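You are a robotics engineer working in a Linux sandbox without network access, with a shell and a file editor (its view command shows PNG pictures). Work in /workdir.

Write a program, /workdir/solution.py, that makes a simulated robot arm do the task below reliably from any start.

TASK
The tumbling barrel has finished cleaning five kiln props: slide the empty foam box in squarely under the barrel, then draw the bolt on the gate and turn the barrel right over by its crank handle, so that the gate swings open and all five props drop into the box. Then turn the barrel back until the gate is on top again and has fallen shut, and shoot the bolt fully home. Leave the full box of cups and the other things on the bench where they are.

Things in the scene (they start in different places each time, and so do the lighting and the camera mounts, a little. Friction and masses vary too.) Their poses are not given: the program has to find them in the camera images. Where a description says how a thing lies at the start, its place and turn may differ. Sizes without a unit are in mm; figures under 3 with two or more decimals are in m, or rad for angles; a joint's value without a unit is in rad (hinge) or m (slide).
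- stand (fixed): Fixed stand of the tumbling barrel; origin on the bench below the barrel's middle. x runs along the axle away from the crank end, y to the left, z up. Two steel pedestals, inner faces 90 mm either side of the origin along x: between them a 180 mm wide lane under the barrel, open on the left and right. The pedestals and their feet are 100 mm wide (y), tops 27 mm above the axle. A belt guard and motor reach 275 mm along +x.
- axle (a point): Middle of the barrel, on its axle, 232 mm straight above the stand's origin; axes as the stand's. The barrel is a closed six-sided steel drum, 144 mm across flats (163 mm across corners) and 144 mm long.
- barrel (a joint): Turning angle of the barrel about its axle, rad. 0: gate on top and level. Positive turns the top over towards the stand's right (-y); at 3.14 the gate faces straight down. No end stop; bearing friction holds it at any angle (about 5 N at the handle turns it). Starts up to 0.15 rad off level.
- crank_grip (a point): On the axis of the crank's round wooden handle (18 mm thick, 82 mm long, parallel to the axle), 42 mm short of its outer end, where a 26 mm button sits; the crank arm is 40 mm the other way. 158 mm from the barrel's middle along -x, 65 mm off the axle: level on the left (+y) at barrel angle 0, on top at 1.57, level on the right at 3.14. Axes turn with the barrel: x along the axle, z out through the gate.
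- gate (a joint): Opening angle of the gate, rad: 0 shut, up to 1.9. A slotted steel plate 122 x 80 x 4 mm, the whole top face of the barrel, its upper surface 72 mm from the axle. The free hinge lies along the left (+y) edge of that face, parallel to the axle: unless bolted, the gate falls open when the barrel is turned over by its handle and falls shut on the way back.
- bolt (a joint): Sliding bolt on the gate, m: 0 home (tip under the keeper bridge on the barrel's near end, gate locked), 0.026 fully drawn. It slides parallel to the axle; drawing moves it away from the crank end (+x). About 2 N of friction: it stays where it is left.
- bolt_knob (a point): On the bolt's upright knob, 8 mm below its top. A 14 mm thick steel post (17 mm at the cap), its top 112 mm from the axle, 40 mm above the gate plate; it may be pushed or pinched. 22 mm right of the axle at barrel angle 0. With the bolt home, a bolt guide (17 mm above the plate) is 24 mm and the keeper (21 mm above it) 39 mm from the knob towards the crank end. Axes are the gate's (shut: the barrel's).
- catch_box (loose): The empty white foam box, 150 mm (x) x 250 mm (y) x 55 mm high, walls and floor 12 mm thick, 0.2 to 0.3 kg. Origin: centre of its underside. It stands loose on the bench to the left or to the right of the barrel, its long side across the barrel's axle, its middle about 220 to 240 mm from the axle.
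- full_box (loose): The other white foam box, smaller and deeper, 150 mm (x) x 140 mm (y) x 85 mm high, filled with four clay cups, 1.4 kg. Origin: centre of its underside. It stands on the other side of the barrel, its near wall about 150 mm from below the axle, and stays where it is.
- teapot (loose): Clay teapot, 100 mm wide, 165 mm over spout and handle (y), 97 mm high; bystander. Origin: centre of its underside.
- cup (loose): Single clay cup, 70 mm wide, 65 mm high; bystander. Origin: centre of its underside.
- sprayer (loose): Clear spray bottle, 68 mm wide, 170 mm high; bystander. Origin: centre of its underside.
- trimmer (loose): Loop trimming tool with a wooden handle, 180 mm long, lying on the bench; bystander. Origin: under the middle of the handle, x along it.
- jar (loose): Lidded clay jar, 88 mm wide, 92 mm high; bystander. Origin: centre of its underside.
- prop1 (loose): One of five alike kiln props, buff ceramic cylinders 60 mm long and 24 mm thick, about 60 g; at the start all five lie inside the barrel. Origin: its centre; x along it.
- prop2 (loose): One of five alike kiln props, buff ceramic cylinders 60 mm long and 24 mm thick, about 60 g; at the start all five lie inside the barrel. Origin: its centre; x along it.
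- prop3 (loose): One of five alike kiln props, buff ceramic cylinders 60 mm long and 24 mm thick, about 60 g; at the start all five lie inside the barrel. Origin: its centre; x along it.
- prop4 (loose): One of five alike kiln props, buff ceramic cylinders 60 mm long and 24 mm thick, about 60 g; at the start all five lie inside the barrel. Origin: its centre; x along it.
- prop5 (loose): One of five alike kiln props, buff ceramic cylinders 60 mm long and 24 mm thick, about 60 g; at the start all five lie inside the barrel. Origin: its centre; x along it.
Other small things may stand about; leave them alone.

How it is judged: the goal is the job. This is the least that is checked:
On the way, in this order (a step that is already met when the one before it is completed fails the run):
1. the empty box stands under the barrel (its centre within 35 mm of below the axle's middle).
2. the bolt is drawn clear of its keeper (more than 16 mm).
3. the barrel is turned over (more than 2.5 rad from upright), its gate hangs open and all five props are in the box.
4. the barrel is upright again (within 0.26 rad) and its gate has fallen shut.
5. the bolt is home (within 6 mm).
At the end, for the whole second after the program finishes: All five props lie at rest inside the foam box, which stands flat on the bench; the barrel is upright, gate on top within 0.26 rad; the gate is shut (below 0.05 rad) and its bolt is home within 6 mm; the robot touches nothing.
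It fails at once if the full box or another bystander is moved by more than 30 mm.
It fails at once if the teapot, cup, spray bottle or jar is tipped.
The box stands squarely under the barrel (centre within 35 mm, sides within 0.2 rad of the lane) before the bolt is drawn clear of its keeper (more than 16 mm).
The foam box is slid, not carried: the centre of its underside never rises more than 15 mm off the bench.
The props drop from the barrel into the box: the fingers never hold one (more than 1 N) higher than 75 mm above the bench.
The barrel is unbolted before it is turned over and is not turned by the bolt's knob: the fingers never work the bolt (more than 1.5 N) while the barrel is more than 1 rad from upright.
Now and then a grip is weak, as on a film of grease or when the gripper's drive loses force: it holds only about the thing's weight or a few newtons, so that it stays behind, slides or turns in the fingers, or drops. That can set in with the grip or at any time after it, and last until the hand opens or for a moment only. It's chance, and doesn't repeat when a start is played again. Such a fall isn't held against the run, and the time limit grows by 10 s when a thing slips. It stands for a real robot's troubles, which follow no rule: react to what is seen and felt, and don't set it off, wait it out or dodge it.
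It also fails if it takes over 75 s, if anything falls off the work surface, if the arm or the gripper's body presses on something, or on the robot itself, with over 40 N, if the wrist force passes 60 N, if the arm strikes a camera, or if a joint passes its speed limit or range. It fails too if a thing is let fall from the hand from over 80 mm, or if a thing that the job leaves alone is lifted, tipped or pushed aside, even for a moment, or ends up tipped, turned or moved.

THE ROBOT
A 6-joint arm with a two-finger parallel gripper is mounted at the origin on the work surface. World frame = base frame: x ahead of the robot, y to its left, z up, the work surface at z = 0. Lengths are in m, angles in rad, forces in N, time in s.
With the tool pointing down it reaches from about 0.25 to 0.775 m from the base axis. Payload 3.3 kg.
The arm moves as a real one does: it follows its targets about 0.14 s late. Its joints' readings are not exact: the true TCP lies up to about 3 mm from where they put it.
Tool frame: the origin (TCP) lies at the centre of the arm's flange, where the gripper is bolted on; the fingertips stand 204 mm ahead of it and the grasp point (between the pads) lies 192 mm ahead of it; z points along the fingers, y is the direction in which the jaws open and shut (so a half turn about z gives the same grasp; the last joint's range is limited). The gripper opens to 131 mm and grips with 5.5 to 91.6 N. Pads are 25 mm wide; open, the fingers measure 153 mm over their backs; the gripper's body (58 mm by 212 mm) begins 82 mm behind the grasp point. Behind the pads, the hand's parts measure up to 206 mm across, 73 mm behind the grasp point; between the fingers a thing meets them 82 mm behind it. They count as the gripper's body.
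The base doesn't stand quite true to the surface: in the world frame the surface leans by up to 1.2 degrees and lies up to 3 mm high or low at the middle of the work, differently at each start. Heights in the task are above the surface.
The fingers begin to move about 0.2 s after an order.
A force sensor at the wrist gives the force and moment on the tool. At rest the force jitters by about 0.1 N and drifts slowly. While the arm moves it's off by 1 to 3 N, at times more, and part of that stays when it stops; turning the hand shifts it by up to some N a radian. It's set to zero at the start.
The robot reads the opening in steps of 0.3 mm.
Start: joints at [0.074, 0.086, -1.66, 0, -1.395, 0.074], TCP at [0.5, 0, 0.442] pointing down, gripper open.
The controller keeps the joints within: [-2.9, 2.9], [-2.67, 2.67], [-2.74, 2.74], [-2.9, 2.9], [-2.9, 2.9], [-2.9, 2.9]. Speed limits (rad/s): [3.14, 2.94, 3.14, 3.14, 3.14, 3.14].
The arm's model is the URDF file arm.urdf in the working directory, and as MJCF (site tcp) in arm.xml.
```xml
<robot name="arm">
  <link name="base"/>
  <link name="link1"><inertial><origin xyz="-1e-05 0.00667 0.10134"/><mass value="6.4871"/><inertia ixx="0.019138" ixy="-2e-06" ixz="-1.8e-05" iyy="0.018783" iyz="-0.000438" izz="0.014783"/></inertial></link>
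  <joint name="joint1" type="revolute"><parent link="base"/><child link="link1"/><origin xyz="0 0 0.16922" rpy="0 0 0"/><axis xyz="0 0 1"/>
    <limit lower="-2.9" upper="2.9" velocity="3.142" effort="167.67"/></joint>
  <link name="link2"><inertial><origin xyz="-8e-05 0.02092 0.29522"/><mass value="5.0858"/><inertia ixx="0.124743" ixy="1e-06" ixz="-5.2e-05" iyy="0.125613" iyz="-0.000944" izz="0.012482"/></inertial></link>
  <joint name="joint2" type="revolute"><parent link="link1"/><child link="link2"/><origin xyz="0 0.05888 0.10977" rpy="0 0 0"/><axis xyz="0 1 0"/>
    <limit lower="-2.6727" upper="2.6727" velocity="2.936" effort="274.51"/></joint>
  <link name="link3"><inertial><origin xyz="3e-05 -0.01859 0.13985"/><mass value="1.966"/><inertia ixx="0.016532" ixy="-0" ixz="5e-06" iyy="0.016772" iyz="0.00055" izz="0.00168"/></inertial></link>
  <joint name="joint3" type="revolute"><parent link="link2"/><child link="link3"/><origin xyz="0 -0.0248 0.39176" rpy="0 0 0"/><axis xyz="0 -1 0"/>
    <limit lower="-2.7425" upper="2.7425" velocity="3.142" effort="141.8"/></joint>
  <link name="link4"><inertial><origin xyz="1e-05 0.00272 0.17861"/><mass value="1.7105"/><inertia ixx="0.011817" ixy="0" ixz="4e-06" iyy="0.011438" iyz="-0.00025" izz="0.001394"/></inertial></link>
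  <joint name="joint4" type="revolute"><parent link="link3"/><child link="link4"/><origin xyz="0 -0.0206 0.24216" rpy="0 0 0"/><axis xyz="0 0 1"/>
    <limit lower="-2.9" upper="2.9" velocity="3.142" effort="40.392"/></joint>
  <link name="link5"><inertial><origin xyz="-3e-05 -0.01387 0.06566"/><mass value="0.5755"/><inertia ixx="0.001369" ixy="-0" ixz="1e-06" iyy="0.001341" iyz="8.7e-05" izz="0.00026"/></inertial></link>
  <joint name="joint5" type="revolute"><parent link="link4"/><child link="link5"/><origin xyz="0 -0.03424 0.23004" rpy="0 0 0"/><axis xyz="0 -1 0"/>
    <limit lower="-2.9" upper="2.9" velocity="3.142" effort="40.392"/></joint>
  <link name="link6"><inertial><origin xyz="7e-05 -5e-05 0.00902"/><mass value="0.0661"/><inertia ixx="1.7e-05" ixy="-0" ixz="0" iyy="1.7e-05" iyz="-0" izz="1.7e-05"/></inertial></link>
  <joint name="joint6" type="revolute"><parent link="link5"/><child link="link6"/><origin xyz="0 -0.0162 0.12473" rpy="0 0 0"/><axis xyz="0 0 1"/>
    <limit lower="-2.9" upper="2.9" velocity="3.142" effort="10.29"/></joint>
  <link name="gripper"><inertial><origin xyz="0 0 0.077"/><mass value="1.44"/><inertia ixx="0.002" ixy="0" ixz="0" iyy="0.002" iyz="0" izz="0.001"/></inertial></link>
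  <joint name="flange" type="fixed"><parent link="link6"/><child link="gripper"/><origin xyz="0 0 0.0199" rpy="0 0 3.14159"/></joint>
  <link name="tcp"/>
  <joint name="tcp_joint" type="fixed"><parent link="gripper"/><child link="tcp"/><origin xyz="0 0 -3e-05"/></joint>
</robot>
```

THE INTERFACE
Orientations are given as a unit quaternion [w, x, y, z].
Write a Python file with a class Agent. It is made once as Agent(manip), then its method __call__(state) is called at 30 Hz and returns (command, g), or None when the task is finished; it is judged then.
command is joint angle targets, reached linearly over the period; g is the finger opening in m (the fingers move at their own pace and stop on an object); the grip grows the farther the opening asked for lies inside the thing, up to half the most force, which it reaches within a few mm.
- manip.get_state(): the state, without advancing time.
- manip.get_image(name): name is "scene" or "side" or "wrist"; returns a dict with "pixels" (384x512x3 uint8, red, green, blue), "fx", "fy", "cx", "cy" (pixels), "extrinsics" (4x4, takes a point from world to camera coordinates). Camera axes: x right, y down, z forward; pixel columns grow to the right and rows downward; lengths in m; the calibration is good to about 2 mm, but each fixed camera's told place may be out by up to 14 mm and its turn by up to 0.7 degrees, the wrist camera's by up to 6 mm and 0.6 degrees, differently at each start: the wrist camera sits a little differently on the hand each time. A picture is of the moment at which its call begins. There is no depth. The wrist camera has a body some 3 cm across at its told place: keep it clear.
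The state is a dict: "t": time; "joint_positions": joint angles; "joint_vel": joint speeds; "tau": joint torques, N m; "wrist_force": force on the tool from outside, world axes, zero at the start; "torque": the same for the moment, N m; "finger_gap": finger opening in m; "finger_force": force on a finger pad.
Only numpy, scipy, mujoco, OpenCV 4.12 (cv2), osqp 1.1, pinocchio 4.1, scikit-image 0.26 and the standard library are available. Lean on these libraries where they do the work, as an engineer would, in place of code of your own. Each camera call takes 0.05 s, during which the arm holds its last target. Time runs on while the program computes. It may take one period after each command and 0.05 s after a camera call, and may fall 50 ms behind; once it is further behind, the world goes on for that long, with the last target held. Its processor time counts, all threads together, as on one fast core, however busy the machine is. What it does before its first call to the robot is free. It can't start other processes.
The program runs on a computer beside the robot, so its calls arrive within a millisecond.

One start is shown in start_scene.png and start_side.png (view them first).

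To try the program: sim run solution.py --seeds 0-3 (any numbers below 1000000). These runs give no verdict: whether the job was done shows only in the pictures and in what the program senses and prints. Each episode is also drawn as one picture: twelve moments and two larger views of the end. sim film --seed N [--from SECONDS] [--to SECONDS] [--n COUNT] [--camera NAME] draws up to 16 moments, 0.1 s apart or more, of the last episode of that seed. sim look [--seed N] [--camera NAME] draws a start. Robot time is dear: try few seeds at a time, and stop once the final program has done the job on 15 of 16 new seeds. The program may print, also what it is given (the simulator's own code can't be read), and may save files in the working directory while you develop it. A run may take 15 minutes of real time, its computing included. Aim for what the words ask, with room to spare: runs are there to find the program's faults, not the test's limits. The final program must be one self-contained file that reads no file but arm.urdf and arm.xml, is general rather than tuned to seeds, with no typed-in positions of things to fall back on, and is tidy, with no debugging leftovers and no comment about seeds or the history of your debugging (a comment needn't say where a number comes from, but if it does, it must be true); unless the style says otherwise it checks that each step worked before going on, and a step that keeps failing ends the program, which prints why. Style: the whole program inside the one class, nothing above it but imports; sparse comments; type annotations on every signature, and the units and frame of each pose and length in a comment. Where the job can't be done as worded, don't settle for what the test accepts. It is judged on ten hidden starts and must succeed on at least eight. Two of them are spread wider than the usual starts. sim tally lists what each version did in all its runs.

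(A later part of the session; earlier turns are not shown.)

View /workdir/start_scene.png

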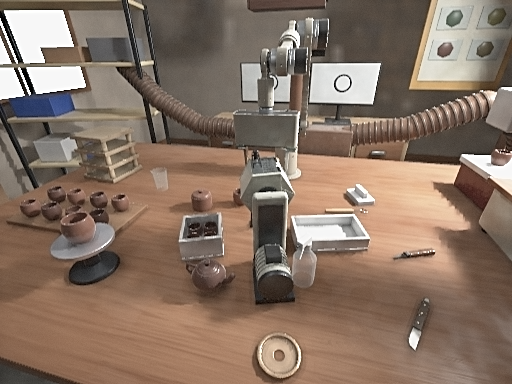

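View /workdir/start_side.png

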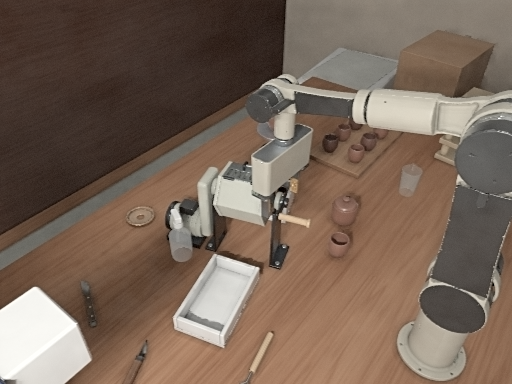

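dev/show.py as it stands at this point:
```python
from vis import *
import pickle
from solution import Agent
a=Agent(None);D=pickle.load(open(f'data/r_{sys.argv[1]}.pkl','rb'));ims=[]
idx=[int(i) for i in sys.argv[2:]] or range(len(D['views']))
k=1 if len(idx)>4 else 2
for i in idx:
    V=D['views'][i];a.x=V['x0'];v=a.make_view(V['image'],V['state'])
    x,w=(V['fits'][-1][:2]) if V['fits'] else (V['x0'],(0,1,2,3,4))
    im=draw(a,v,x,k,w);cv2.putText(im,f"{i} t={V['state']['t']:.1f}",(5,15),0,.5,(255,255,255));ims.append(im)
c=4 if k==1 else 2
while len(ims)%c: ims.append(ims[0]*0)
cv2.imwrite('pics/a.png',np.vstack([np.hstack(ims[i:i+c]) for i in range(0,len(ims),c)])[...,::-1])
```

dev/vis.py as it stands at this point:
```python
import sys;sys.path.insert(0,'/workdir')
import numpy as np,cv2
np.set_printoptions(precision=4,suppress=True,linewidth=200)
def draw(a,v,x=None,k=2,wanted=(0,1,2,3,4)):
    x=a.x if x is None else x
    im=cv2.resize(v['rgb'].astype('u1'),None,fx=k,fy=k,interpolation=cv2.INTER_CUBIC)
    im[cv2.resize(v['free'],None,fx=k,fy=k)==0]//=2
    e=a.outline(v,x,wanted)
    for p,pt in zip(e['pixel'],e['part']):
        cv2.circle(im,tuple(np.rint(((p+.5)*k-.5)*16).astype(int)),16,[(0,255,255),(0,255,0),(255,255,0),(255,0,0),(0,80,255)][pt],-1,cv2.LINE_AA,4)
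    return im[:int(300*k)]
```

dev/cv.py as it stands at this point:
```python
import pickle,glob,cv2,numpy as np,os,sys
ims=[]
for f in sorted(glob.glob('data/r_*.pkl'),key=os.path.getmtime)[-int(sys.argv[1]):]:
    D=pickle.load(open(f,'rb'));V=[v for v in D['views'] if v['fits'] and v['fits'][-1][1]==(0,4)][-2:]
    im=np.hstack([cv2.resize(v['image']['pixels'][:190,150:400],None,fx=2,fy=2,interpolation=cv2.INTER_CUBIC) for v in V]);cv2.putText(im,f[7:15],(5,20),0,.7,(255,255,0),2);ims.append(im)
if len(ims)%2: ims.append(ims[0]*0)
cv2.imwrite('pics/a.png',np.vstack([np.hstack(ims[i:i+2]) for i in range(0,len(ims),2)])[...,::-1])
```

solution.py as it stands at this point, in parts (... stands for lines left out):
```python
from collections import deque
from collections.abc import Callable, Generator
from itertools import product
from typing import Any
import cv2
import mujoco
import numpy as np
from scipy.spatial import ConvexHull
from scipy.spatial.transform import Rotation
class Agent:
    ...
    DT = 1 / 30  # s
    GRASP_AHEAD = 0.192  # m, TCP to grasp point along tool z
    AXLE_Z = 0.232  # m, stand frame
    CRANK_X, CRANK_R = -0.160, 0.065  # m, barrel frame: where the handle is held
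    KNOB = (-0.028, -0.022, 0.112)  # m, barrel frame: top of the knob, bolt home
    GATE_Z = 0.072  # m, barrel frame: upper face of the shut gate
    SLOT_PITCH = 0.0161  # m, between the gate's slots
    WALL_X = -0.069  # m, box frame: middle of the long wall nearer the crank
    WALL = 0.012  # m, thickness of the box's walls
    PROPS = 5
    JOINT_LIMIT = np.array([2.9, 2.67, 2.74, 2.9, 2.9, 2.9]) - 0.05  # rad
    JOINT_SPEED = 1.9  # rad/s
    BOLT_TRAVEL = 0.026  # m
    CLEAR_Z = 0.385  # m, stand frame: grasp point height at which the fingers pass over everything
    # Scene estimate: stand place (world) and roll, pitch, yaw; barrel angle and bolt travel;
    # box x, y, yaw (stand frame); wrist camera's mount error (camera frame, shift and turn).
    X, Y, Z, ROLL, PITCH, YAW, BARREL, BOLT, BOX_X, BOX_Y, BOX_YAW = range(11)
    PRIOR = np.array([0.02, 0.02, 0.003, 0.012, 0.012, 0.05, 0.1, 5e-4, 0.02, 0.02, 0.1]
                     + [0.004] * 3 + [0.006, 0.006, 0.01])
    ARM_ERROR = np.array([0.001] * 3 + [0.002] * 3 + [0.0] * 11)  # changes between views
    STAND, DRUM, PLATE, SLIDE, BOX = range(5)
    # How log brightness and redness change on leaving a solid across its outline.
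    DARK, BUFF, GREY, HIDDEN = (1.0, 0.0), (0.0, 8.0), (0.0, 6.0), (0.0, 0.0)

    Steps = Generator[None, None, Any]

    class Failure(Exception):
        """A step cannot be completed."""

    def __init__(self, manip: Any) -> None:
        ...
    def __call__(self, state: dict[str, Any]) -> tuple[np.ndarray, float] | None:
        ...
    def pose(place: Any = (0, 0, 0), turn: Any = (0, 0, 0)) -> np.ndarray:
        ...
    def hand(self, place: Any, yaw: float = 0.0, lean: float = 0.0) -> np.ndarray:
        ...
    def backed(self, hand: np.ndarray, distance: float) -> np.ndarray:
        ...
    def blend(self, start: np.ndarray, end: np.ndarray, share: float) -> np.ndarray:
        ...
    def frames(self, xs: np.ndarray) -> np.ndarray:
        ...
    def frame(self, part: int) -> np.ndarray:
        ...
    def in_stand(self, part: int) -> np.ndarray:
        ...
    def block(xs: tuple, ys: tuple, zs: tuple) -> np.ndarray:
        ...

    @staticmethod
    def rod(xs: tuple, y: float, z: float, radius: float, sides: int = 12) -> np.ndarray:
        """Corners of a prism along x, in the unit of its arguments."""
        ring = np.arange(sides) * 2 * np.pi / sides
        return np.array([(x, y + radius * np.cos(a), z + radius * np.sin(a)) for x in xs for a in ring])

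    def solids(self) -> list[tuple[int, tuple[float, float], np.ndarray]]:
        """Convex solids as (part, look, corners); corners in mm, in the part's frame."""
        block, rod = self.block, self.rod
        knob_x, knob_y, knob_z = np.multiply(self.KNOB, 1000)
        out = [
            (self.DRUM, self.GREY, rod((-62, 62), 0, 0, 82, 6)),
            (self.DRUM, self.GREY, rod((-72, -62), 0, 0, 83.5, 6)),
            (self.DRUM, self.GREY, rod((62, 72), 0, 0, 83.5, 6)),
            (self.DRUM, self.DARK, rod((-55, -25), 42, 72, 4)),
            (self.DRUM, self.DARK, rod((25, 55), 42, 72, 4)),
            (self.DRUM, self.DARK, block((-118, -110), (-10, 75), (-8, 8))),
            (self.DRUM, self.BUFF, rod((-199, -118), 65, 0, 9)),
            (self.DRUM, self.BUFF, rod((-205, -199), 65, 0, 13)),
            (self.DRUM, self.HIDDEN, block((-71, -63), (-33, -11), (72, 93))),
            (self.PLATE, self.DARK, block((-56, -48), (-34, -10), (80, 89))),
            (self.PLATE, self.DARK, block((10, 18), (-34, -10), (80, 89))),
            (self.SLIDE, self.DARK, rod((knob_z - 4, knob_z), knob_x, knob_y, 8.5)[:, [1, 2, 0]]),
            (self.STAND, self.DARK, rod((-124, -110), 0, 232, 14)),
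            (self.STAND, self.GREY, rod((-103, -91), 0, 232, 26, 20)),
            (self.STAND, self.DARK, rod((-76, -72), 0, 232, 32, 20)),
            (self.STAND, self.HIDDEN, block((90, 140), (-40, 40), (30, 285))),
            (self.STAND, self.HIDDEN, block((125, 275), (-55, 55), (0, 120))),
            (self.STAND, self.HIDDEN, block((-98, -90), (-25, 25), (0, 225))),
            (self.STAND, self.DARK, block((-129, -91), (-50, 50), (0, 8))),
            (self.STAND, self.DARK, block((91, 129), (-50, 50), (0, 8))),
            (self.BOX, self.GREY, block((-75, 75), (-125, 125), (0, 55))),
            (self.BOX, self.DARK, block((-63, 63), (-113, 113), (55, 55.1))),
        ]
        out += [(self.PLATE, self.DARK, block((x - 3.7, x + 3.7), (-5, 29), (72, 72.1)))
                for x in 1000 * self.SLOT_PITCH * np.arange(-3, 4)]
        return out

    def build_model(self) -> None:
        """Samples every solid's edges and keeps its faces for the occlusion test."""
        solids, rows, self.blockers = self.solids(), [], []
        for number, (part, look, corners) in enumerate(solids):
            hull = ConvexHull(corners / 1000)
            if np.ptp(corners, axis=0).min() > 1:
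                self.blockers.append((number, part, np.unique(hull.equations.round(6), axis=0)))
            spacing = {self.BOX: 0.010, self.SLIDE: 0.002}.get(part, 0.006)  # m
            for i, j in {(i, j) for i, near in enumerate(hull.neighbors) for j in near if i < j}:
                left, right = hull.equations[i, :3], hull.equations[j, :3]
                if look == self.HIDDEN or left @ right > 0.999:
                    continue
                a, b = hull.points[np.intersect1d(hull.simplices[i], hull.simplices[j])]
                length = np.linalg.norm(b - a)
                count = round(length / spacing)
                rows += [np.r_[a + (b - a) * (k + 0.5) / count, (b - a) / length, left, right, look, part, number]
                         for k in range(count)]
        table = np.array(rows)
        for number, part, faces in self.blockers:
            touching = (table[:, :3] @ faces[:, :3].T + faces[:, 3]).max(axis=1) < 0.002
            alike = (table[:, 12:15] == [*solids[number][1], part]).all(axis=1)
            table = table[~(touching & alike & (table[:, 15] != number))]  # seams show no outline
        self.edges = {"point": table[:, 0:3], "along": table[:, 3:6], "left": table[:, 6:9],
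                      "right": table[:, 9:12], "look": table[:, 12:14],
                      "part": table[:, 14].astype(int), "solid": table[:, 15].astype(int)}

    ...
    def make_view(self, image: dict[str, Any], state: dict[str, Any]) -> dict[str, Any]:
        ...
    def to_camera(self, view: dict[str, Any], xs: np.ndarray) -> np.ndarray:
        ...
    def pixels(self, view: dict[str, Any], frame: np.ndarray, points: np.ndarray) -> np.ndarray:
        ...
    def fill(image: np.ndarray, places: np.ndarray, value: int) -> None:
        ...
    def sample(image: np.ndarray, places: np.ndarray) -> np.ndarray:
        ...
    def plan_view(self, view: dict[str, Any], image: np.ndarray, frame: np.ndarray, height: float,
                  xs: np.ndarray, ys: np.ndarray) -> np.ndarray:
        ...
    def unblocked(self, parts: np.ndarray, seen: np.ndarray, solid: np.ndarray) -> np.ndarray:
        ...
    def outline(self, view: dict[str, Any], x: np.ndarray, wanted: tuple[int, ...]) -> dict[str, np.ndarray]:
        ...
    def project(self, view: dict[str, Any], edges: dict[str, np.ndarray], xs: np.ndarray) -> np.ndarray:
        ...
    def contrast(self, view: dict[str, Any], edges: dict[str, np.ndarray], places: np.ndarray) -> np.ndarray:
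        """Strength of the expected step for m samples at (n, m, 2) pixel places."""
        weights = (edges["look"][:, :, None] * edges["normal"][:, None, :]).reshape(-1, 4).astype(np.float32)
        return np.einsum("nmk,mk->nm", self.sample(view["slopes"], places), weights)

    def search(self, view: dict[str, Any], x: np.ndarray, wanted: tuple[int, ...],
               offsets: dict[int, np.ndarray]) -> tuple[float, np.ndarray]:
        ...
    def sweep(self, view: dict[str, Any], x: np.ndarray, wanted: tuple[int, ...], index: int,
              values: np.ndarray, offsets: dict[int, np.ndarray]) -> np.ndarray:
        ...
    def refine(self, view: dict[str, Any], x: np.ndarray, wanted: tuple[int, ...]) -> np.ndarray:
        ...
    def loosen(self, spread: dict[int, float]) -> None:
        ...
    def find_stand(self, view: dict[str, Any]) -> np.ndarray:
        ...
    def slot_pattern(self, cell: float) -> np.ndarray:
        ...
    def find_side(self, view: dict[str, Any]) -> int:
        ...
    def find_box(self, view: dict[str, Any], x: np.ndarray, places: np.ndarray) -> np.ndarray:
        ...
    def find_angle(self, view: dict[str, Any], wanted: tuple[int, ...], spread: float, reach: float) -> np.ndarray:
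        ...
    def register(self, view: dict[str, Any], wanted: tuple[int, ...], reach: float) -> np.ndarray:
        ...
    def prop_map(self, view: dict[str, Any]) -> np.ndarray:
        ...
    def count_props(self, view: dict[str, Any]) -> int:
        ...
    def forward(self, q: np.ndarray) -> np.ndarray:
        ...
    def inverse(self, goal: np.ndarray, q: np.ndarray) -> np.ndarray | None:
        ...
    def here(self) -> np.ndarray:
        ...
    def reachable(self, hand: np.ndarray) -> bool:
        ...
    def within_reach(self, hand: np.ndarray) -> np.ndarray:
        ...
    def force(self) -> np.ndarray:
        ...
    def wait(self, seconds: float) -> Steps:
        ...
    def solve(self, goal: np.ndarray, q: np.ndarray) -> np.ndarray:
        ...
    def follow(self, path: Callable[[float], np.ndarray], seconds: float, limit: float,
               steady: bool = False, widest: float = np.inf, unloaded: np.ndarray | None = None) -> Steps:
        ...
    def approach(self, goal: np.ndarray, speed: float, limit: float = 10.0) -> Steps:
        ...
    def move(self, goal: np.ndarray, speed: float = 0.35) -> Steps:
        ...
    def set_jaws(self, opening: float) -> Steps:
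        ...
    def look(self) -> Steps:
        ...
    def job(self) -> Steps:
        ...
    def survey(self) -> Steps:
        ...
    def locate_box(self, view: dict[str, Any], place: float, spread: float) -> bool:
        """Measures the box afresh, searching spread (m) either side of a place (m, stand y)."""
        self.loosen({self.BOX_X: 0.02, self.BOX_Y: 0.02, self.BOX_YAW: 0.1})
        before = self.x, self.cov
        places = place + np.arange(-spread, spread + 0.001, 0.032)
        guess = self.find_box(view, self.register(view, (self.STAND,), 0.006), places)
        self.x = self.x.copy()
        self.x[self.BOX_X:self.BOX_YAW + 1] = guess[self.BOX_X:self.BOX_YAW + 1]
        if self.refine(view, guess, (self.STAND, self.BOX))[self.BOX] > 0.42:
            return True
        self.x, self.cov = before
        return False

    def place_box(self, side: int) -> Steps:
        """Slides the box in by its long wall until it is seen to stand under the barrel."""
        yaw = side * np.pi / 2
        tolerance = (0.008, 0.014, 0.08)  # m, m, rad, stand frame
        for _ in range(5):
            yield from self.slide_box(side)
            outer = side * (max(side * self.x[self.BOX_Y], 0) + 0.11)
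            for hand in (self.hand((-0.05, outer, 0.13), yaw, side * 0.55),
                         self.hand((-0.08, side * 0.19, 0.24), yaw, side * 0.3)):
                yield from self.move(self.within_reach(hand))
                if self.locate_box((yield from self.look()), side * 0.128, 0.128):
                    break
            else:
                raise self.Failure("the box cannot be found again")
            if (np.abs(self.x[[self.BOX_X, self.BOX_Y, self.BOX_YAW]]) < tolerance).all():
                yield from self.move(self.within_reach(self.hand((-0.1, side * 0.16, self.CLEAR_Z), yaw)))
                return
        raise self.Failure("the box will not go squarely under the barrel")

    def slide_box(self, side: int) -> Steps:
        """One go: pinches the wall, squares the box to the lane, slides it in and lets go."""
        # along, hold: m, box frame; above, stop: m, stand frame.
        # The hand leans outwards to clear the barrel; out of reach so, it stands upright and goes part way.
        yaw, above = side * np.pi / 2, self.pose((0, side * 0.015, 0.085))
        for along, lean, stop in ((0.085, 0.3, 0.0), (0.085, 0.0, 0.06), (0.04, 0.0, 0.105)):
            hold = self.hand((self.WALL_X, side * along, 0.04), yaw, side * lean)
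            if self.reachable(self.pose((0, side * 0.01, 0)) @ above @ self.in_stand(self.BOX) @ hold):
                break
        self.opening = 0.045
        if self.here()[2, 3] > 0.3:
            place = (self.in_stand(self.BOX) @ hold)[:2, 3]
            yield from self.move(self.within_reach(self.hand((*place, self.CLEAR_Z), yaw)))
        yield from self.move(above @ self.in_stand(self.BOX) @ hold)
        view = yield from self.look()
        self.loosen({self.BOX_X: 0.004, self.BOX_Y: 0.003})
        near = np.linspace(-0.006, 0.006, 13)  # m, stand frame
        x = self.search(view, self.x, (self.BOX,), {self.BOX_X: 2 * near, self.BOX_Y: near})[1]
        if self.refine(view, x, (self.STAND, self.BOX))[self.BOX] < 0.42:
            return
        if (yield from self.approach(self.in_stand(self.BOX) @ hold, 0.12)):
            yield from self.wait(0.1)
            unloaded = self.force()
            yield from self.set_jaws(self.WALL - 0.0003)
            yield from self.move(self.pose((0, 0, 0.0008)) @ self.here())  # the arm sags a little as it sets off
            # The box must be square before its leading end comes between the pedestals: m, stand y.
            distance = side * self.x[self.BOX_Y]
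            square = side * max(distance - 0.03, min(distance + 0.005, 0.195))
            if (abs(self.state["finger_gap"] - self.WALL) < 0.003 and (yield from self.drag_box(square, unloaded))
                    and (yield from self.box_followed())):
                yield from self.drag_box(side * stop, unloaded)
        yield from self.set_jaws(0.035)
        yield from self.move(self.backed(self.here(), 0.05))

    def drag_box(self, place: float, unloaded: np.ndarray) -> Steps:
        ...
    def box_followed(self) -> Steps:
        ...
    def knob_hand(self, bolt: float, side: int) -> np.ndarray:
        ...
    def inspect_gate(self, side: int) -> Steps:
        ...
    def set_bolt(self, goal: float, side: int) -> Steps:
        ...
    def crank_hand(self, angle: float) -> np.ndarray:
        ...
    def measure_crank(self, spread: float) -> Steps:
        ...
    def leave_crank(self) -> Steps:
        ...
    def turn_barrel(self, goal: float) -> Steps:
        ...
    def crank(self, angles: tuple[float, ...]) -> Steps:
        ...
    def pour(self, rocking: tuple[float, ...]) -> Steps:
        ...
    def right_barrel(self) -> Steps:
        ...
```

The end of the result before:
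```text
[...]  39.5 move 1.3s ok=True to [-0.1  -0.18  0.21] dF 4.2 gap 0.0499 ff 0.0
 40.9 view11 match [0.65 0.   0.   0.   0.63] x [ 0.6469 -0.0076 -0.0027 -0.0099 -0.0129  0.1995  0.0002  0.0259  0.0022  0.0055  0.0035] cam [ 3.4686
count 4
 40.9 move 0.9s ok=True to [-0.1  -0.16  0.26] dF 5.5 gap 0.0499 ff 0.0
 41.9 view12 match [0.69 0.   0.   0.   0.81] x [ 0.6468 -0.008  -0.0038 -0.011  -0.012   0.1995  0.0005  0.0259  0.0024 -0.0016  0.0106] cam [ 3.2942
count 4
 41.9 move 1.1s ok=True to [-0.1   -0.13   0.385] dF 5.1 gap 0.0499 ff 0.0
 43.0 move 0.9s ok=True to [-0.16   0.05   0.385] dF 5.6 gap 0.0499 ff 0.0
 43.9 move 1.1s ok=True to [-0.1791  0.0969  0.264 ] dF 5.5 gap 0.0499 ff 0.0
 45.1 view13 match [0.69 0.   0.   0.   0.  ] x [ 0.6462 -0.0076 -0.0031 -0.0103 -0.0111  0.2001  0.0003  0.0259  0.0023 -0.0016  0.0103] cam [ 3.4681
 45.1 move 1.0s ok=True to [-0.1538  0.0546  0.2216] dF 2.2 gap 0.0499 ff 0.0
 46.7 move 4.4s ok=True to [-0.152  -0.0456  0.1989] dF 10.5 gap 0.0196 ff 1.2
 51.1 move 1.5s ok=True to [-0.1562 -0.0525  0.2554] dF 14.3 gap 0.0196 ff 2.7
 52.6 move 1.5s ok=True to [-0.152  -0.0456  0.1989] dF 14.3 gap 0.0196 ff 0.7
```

```bash
cd /workdir; python dev/show.py 87ebafc3 11 12 14 5; cp pics/a.png pics/b.png;  python dev/show.py 12ecf531 4 7 12 8; tail -12 data/r_87ebafc3.txt | cut -c1-150
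```

View /workdir/pics/b.png

View /workdir/pics/a.png

```text
 59.6 move 1.0s ok=True to [-0.16  0.04  0.36] dF 3.6 gap 0.0499 ff 0.0
 60.6 move 1.3s ok=True to [-0.1  -0.18  0.21] dF 5.0 gap 0.0499 ff 0.0
 62.0 view14 match [0.65 0.   0.   0.   0.63] x [ 0.6465 -0.0076 -0.0028 -0.0104 -0.0118  0.2003  0.0001  0.0259  0.0025  0.0056  0.0018] cam [ 3.446 
count 6
 62.0 move 1.4s ok=True to [-0.1   -0.13   0.385] dF 5.9 gap 0.0499 ff 0.0
 63.4 move 1.3s ok=True to [-0.0021  0.003   0.382 ] dF 4.9 gap 0.0359 ff 0.0
 64.8 view15 angle 0.000 -> 0.020 shift [ 1.5 -0. ]
 64.8 view15 match [0.   0.73 0.87 0.75 0.  ] x [ 0.6469 -0.0077 -0.0032 -0.0098 -0.0099  0.1994 -0.0043  0.0262  0.0025  0.0057  0.0026] cam [ 3.1547
 64.8 move 1.0s ok=True to [-0.002  -0.0215  0.3421] dF 1.8 gap 0.0359 ff 0.0
 65.8 move 1.3s ok=True to [-0.029  -0.0215  0.3421] dF 3.5 gap 0.0232 ff 0.9
 67.1 move 0.8s ok=False to [-0.0335 -0.0215  0.3422] dF 4.4 gap 0.0232 ff 3.6
 67.8 move 0.4s ok=True to [-0.0305 -0.0215  0.3422] dF 6.7 gap 0.0353 ff 0.0
```

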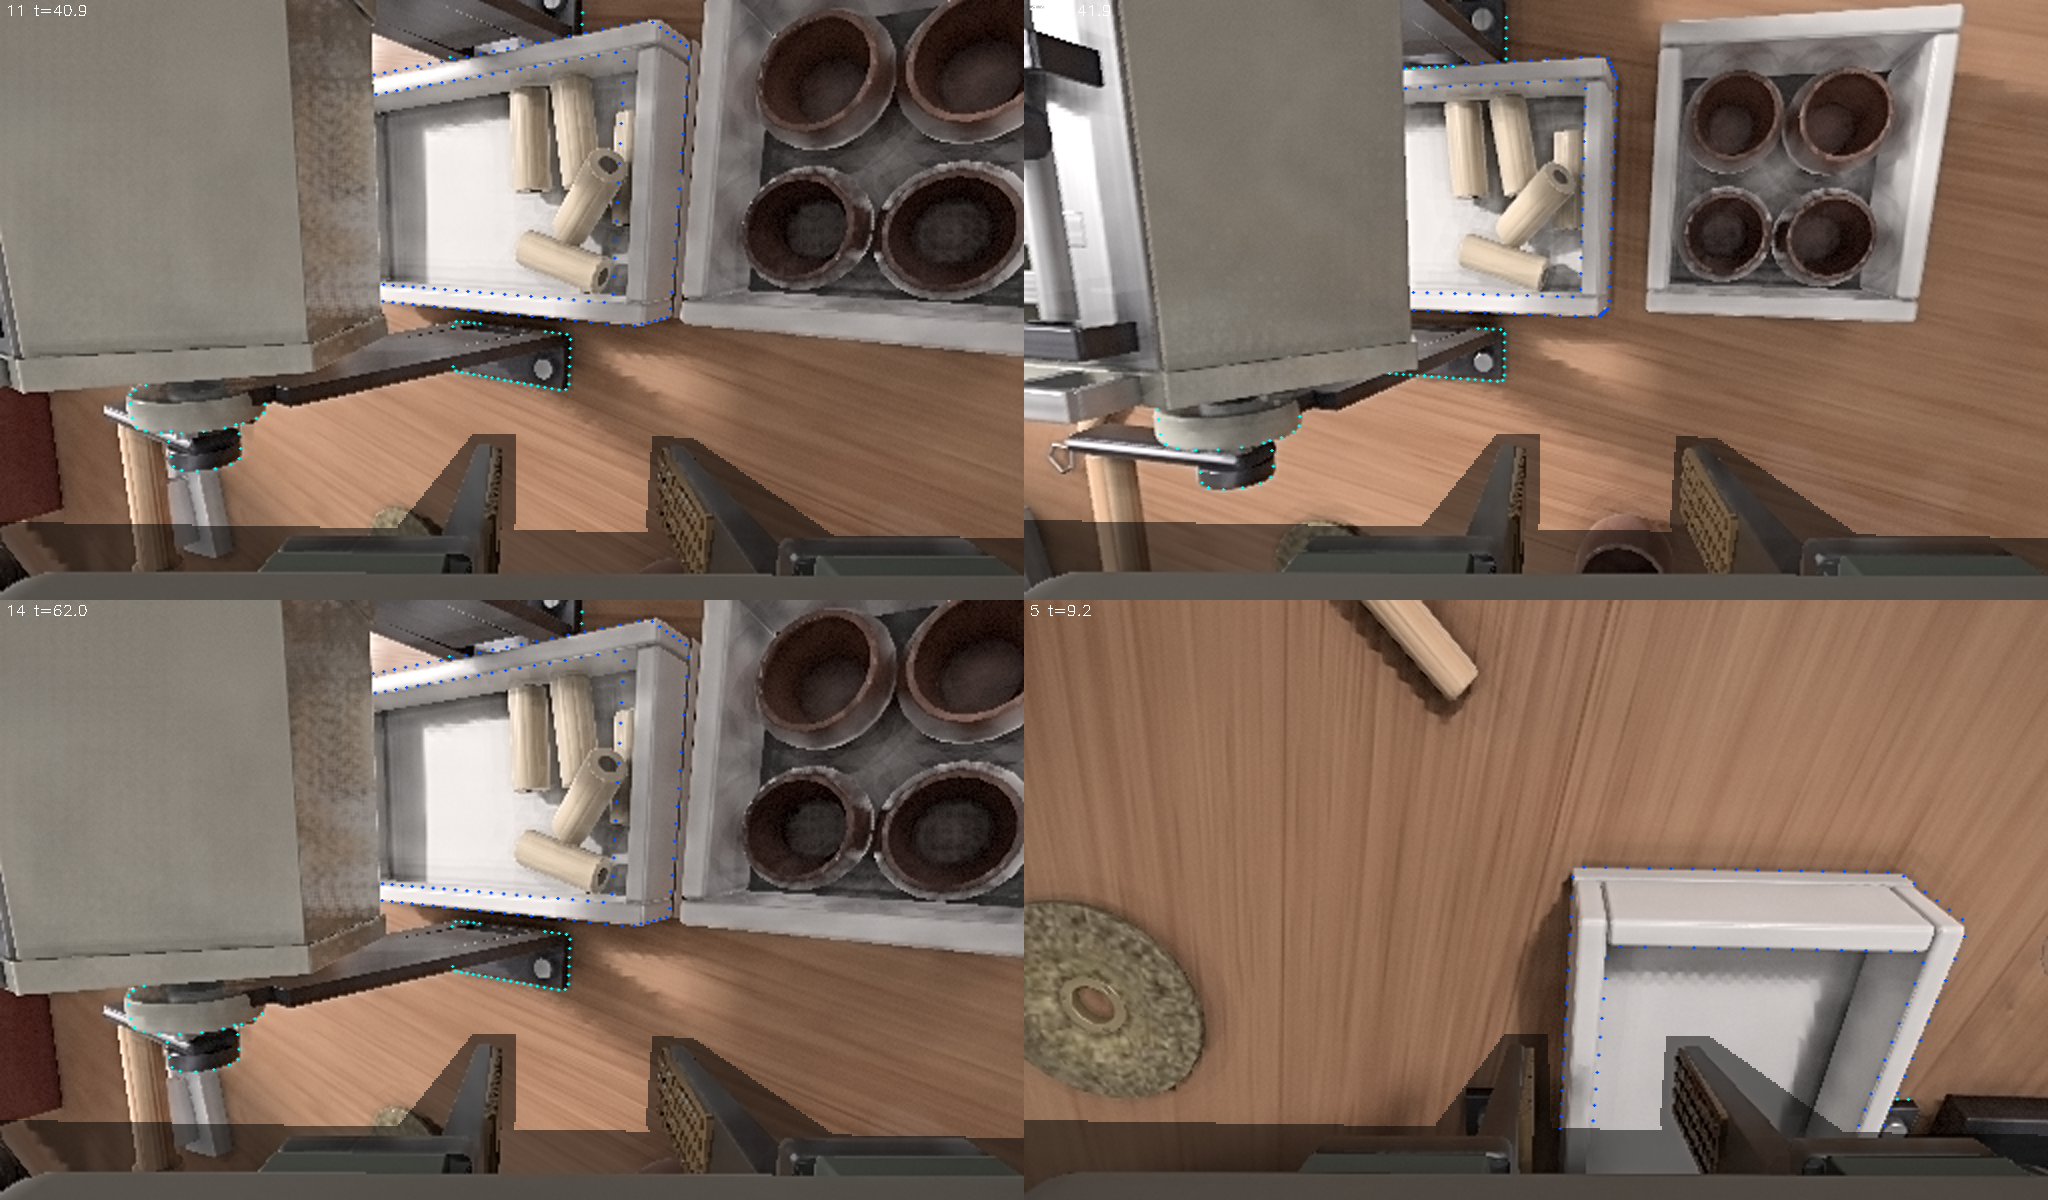

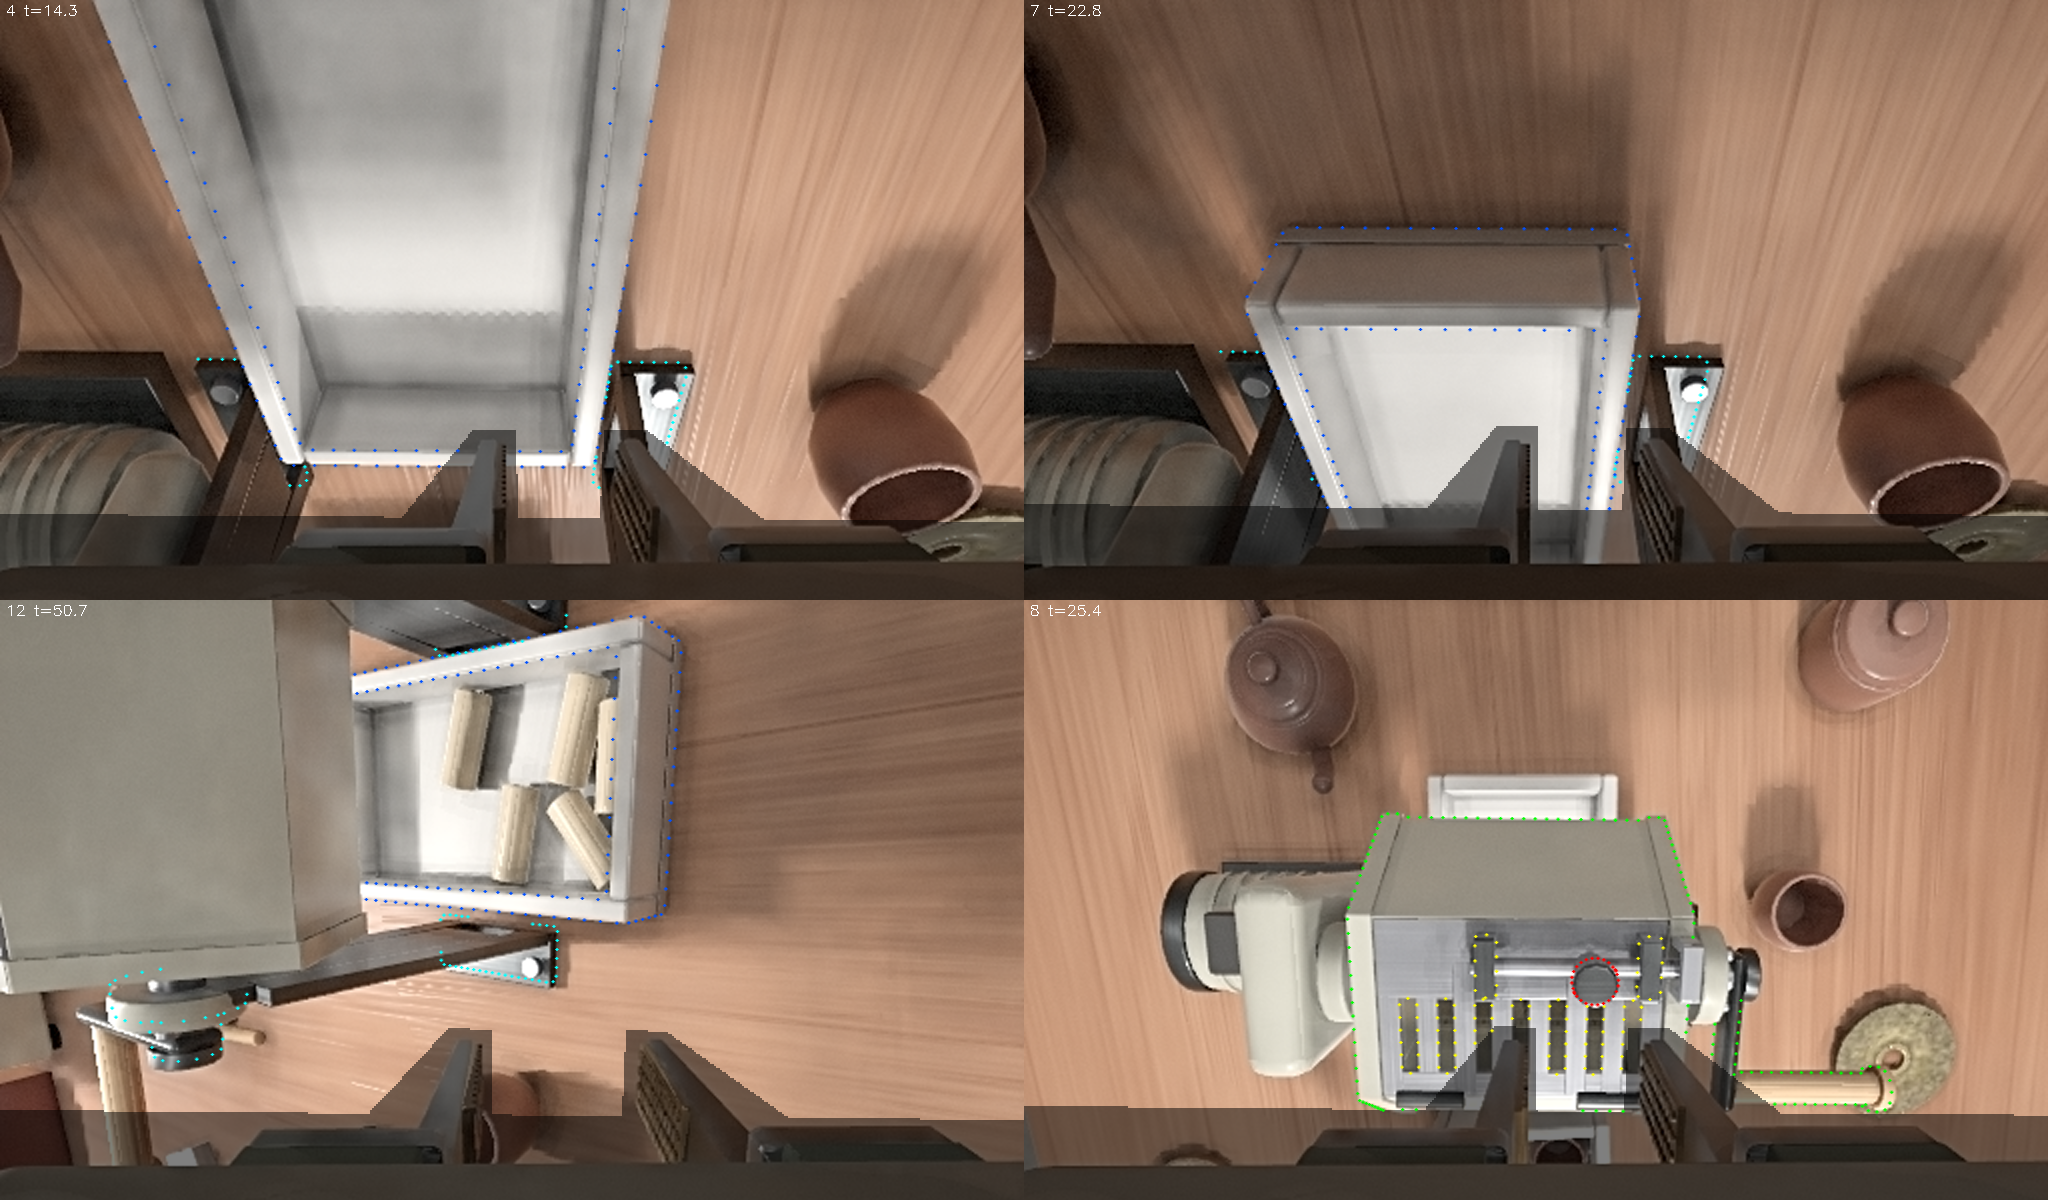

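```bash
cd /workdir; python - <<'E'
s=open('/workdir/solution.py').read()
def R(a,b):
    global s
    assert a in s,a
    s=s.replace(a,b)
R('''        places = place + np.arange(-spread, spread + 0.001, 0.032)
        guess = self.find_box(view, self.register(view, (self.STAND,), 0.006), places)
        self.x = self.x.copy()
        self.x[self.BOX_X:self.BOX_YAW + 1] = guess[self.BOX_X:self.BOX_YAW + 1]
        if self.refine(view, guess, (self.STAND, self.BOX))[self.BOX] > 0.42:
''','''        self.x = self.find_box(view, self.x, place + np.arange(-spread, spread + 0.001, 0.032))
        if self.refine(view, self.x, (self.BOX,))[self.BOX] > 0.42:
''')
R("self.refine(view, x, (self.STAND, self.BOX))","self.refine(view, x, (self.BOX,))")
R('''    # How log brightness and redness change on leaving a solid across its outline.
    DARK, BUFF, GREY, HIDDEN = (1.0, 0.0), (0.0, 8.0), (0.0, 6.0), (0.0, 0.0)
''','''    # How log brightness and redness change on leaving a solid across its outline,
    # and whether the opposite change counts too.
    DARK, BUFF, GREY, CREASE, HIDDEN = (1, 0, 0), (0, 8, 0), (0, 6, 0), (1, 0, 1), (0, 0, 0)
''')
R("tuple[int, tuple[float, float], np.ndarray]","tuple[int, tuple[int, int, int], np.ndarray]")
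R("            (self.BOX, self.DARK, block((-63, 63), (-113, 113), (55, 55.1))),\n","            (self.BOX, self.CREASE, block((-63, 63), (-113, 113), (55, 55.1))),\n            (self.BOX, self.CREASE, block((-74.5, 74.5), (-124.5, 124.5), (55, 55.1))),\n")
R("table[:, 12:15] ==","table[:, 12:16] ==");R("(table[:, 15] != number)","(table[:, 16] != number)")
R('''"look": table[:, 12:14],
                      "part": table[:, 14].astype(int), "solid": table[:, 15].astype(int)}''','''"look": table[:, 12:14], "either": table[:, 14] > 0,
                      "part": table[:, 15].astype(int), "solid": table[:, 16].astype(int)}''')
R('''        return np.einsum("nmk,mk->nm", self.sample(view["slopes"], places), weights)
''','''        step = np.einsum("nmk,mk->nm", self.sample(view["slopes"], places), weights)
        return np.where(edges["either"], np.abs(step), step)
''')
R('''            if self.reachable(self.pose((0, side * 0.01, 0)) @ above''','''            if self.reachable(self.pose((0, side * 0.01, 0)) @ above''')
R('''        self.opening = 0.045
        if self.here()''','''        if side * (self.in_stand(self.BOX) @ hold)[1, 3] < 0.075:
            raise self.Failure("the box is too far under the barrel to be gripped")
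        self.opening = 0.045
        if self.here()''')
R("tolerance = (0.008, 0.014, 0.08)","tolerance = (0.008, 0.015, 0.08)")
open('/workdir/solution.py','w').write(s)
E
cat > dev/t7.py <<'E'
from vis import *
import pickle,glob
from solution import Agent
a=Agent(None)
for f in sorted(glob.glob('data/r_*.pkl')+glob.glob('old/r_*.pkl')):
    D=pickle.load(open(f,'rb'));V=D['views'];s=np.sign(V[2]['x0'][9]);out=[]
    if len(V[0]['x0'])!=17: continue
    for i,W in enumerate(V):
        if i<2 or not W['fits'] or 4 not in W['fits'][-1][1] or W['state']['finger_gap']<.02: continue
        a.x=W['x0'].copy();a.cov=W['cov0'].copy();v=a.make_view(W['image'],W['state']);late=W['state']['t']>33
        a.loosen({8:.02,9:.02,10:.1});a.x=a.find_box(v,a.x,np.zeros(1) if late else s*np.arange(0,.26,.032));m=a.refine(v,a.x,(4,))[4]
        out.append(f"{i}:{m:.2f} {((a.x-W['fits'][-1][0])[8:10]*1e3).round(0)}"+(f" n={a.count_props(v)}" if late else ''))
        if i==2:
            a.x=W['x0'].copy();a.cov=W['cov0'].copy();a.loosen({8:.02,9:.02,10:.1});a.x=a.find_box(v,a.x,np.array([a.x[9]-s*.09]));out.append('false %.2f'%a.refine(v,a.x,(4,))[4])
    W=V[3];a.x=W['x0'].copy();v=a.make_view(W['image'],W['state']);x=a.search(v,a.x,(4,),{9:np.arange(-.04,.041,.001),10:np.arange(-.2,.21,.01)})[1]
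    print(f[-12:-4],' | '.join(out),'slip',(x-a.x)[9:11])
E
python dev/t7.py
```

```text
12ecf531 2:0.76 [ 0. -0.] | false 0.05 | 4:0.86 [3. 2.] | 5:0.88 [-0. -0.] | 7:0.73 [ 4. -0.] | 12:0.92 [ 5. -0.] n=5 slip [0. 0.]
87ebafc3 2:0.92 [-4.  0.] | false 0.00 | 4:0.88 [0. 1.] | 5:0.88 [-0. -0.] | 7:0.90 [-1.  0.] | 11:0.65 [0. 4.] n=4 | 12:0.91 [-0. -0.] n=4 | 14:0.67 [-0.  4.] n=4 slip [0.   0.01]
42748a51 2:0.88 [-6. -1.] | false 0.25 | 4:0.90 [-1.  1.] | 5:0.89 [1. 0.] | 7:0.86 [-2.  2.] | 11:0.79 [1. 0.] n=5 | 12:0.87 [-0. -0.] n=5 slip [0.001 0.   ]
45620c62 2:0.98 [-7.  0.] | false 0.26 | 4:0.93 [-1.  1.] | 8:0.91 [0. 2.] n=5 | 9:0.96 [ 0. -1.] n=5 slip [0.001 0.01 ]
8cc333fc 2:0.84 [-7. -0.] | false 0.15 | 4:0.80 [-0.  1.] | 8:0.70 [1. 1.] n=5 | 9:0.88 [-1.  0.] n=5 slip [0.   0.02]
b58e9ad0 2:0.93 [-7. -0.] | false 0.24 | 4:0.94 [0. 1.] | 8:0.83 [1. 4.] n=4 slip [-0.001  0.   ]
cb8bfa14 2:0.82 [ 3. -2.] | false 0.16 | 4:0.75 [-0. -0.] | 8:0.91 [1. 1.] n=4 | 9:0.88 [-0. -0.] n=6 slip [0.001 0.01 ]
cff5f405 2:0.84 [ 1. -0.] | false 0.13 | 4:0.78 [1. 1.] | 8:0.91 [-0. -0.] n=4 | 9:0.81 [1. 0.] n=5 slip [0. 0.]
fe0c5f92 2:0.78 [ 4. -3.] | false 0.19 | 4:0.80 [-0. -1.] | 8:0.94 [1. 5.] n=5 | 9:0.87 [-1. -0.] n=6 slip [0.002 0.02 ]
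```

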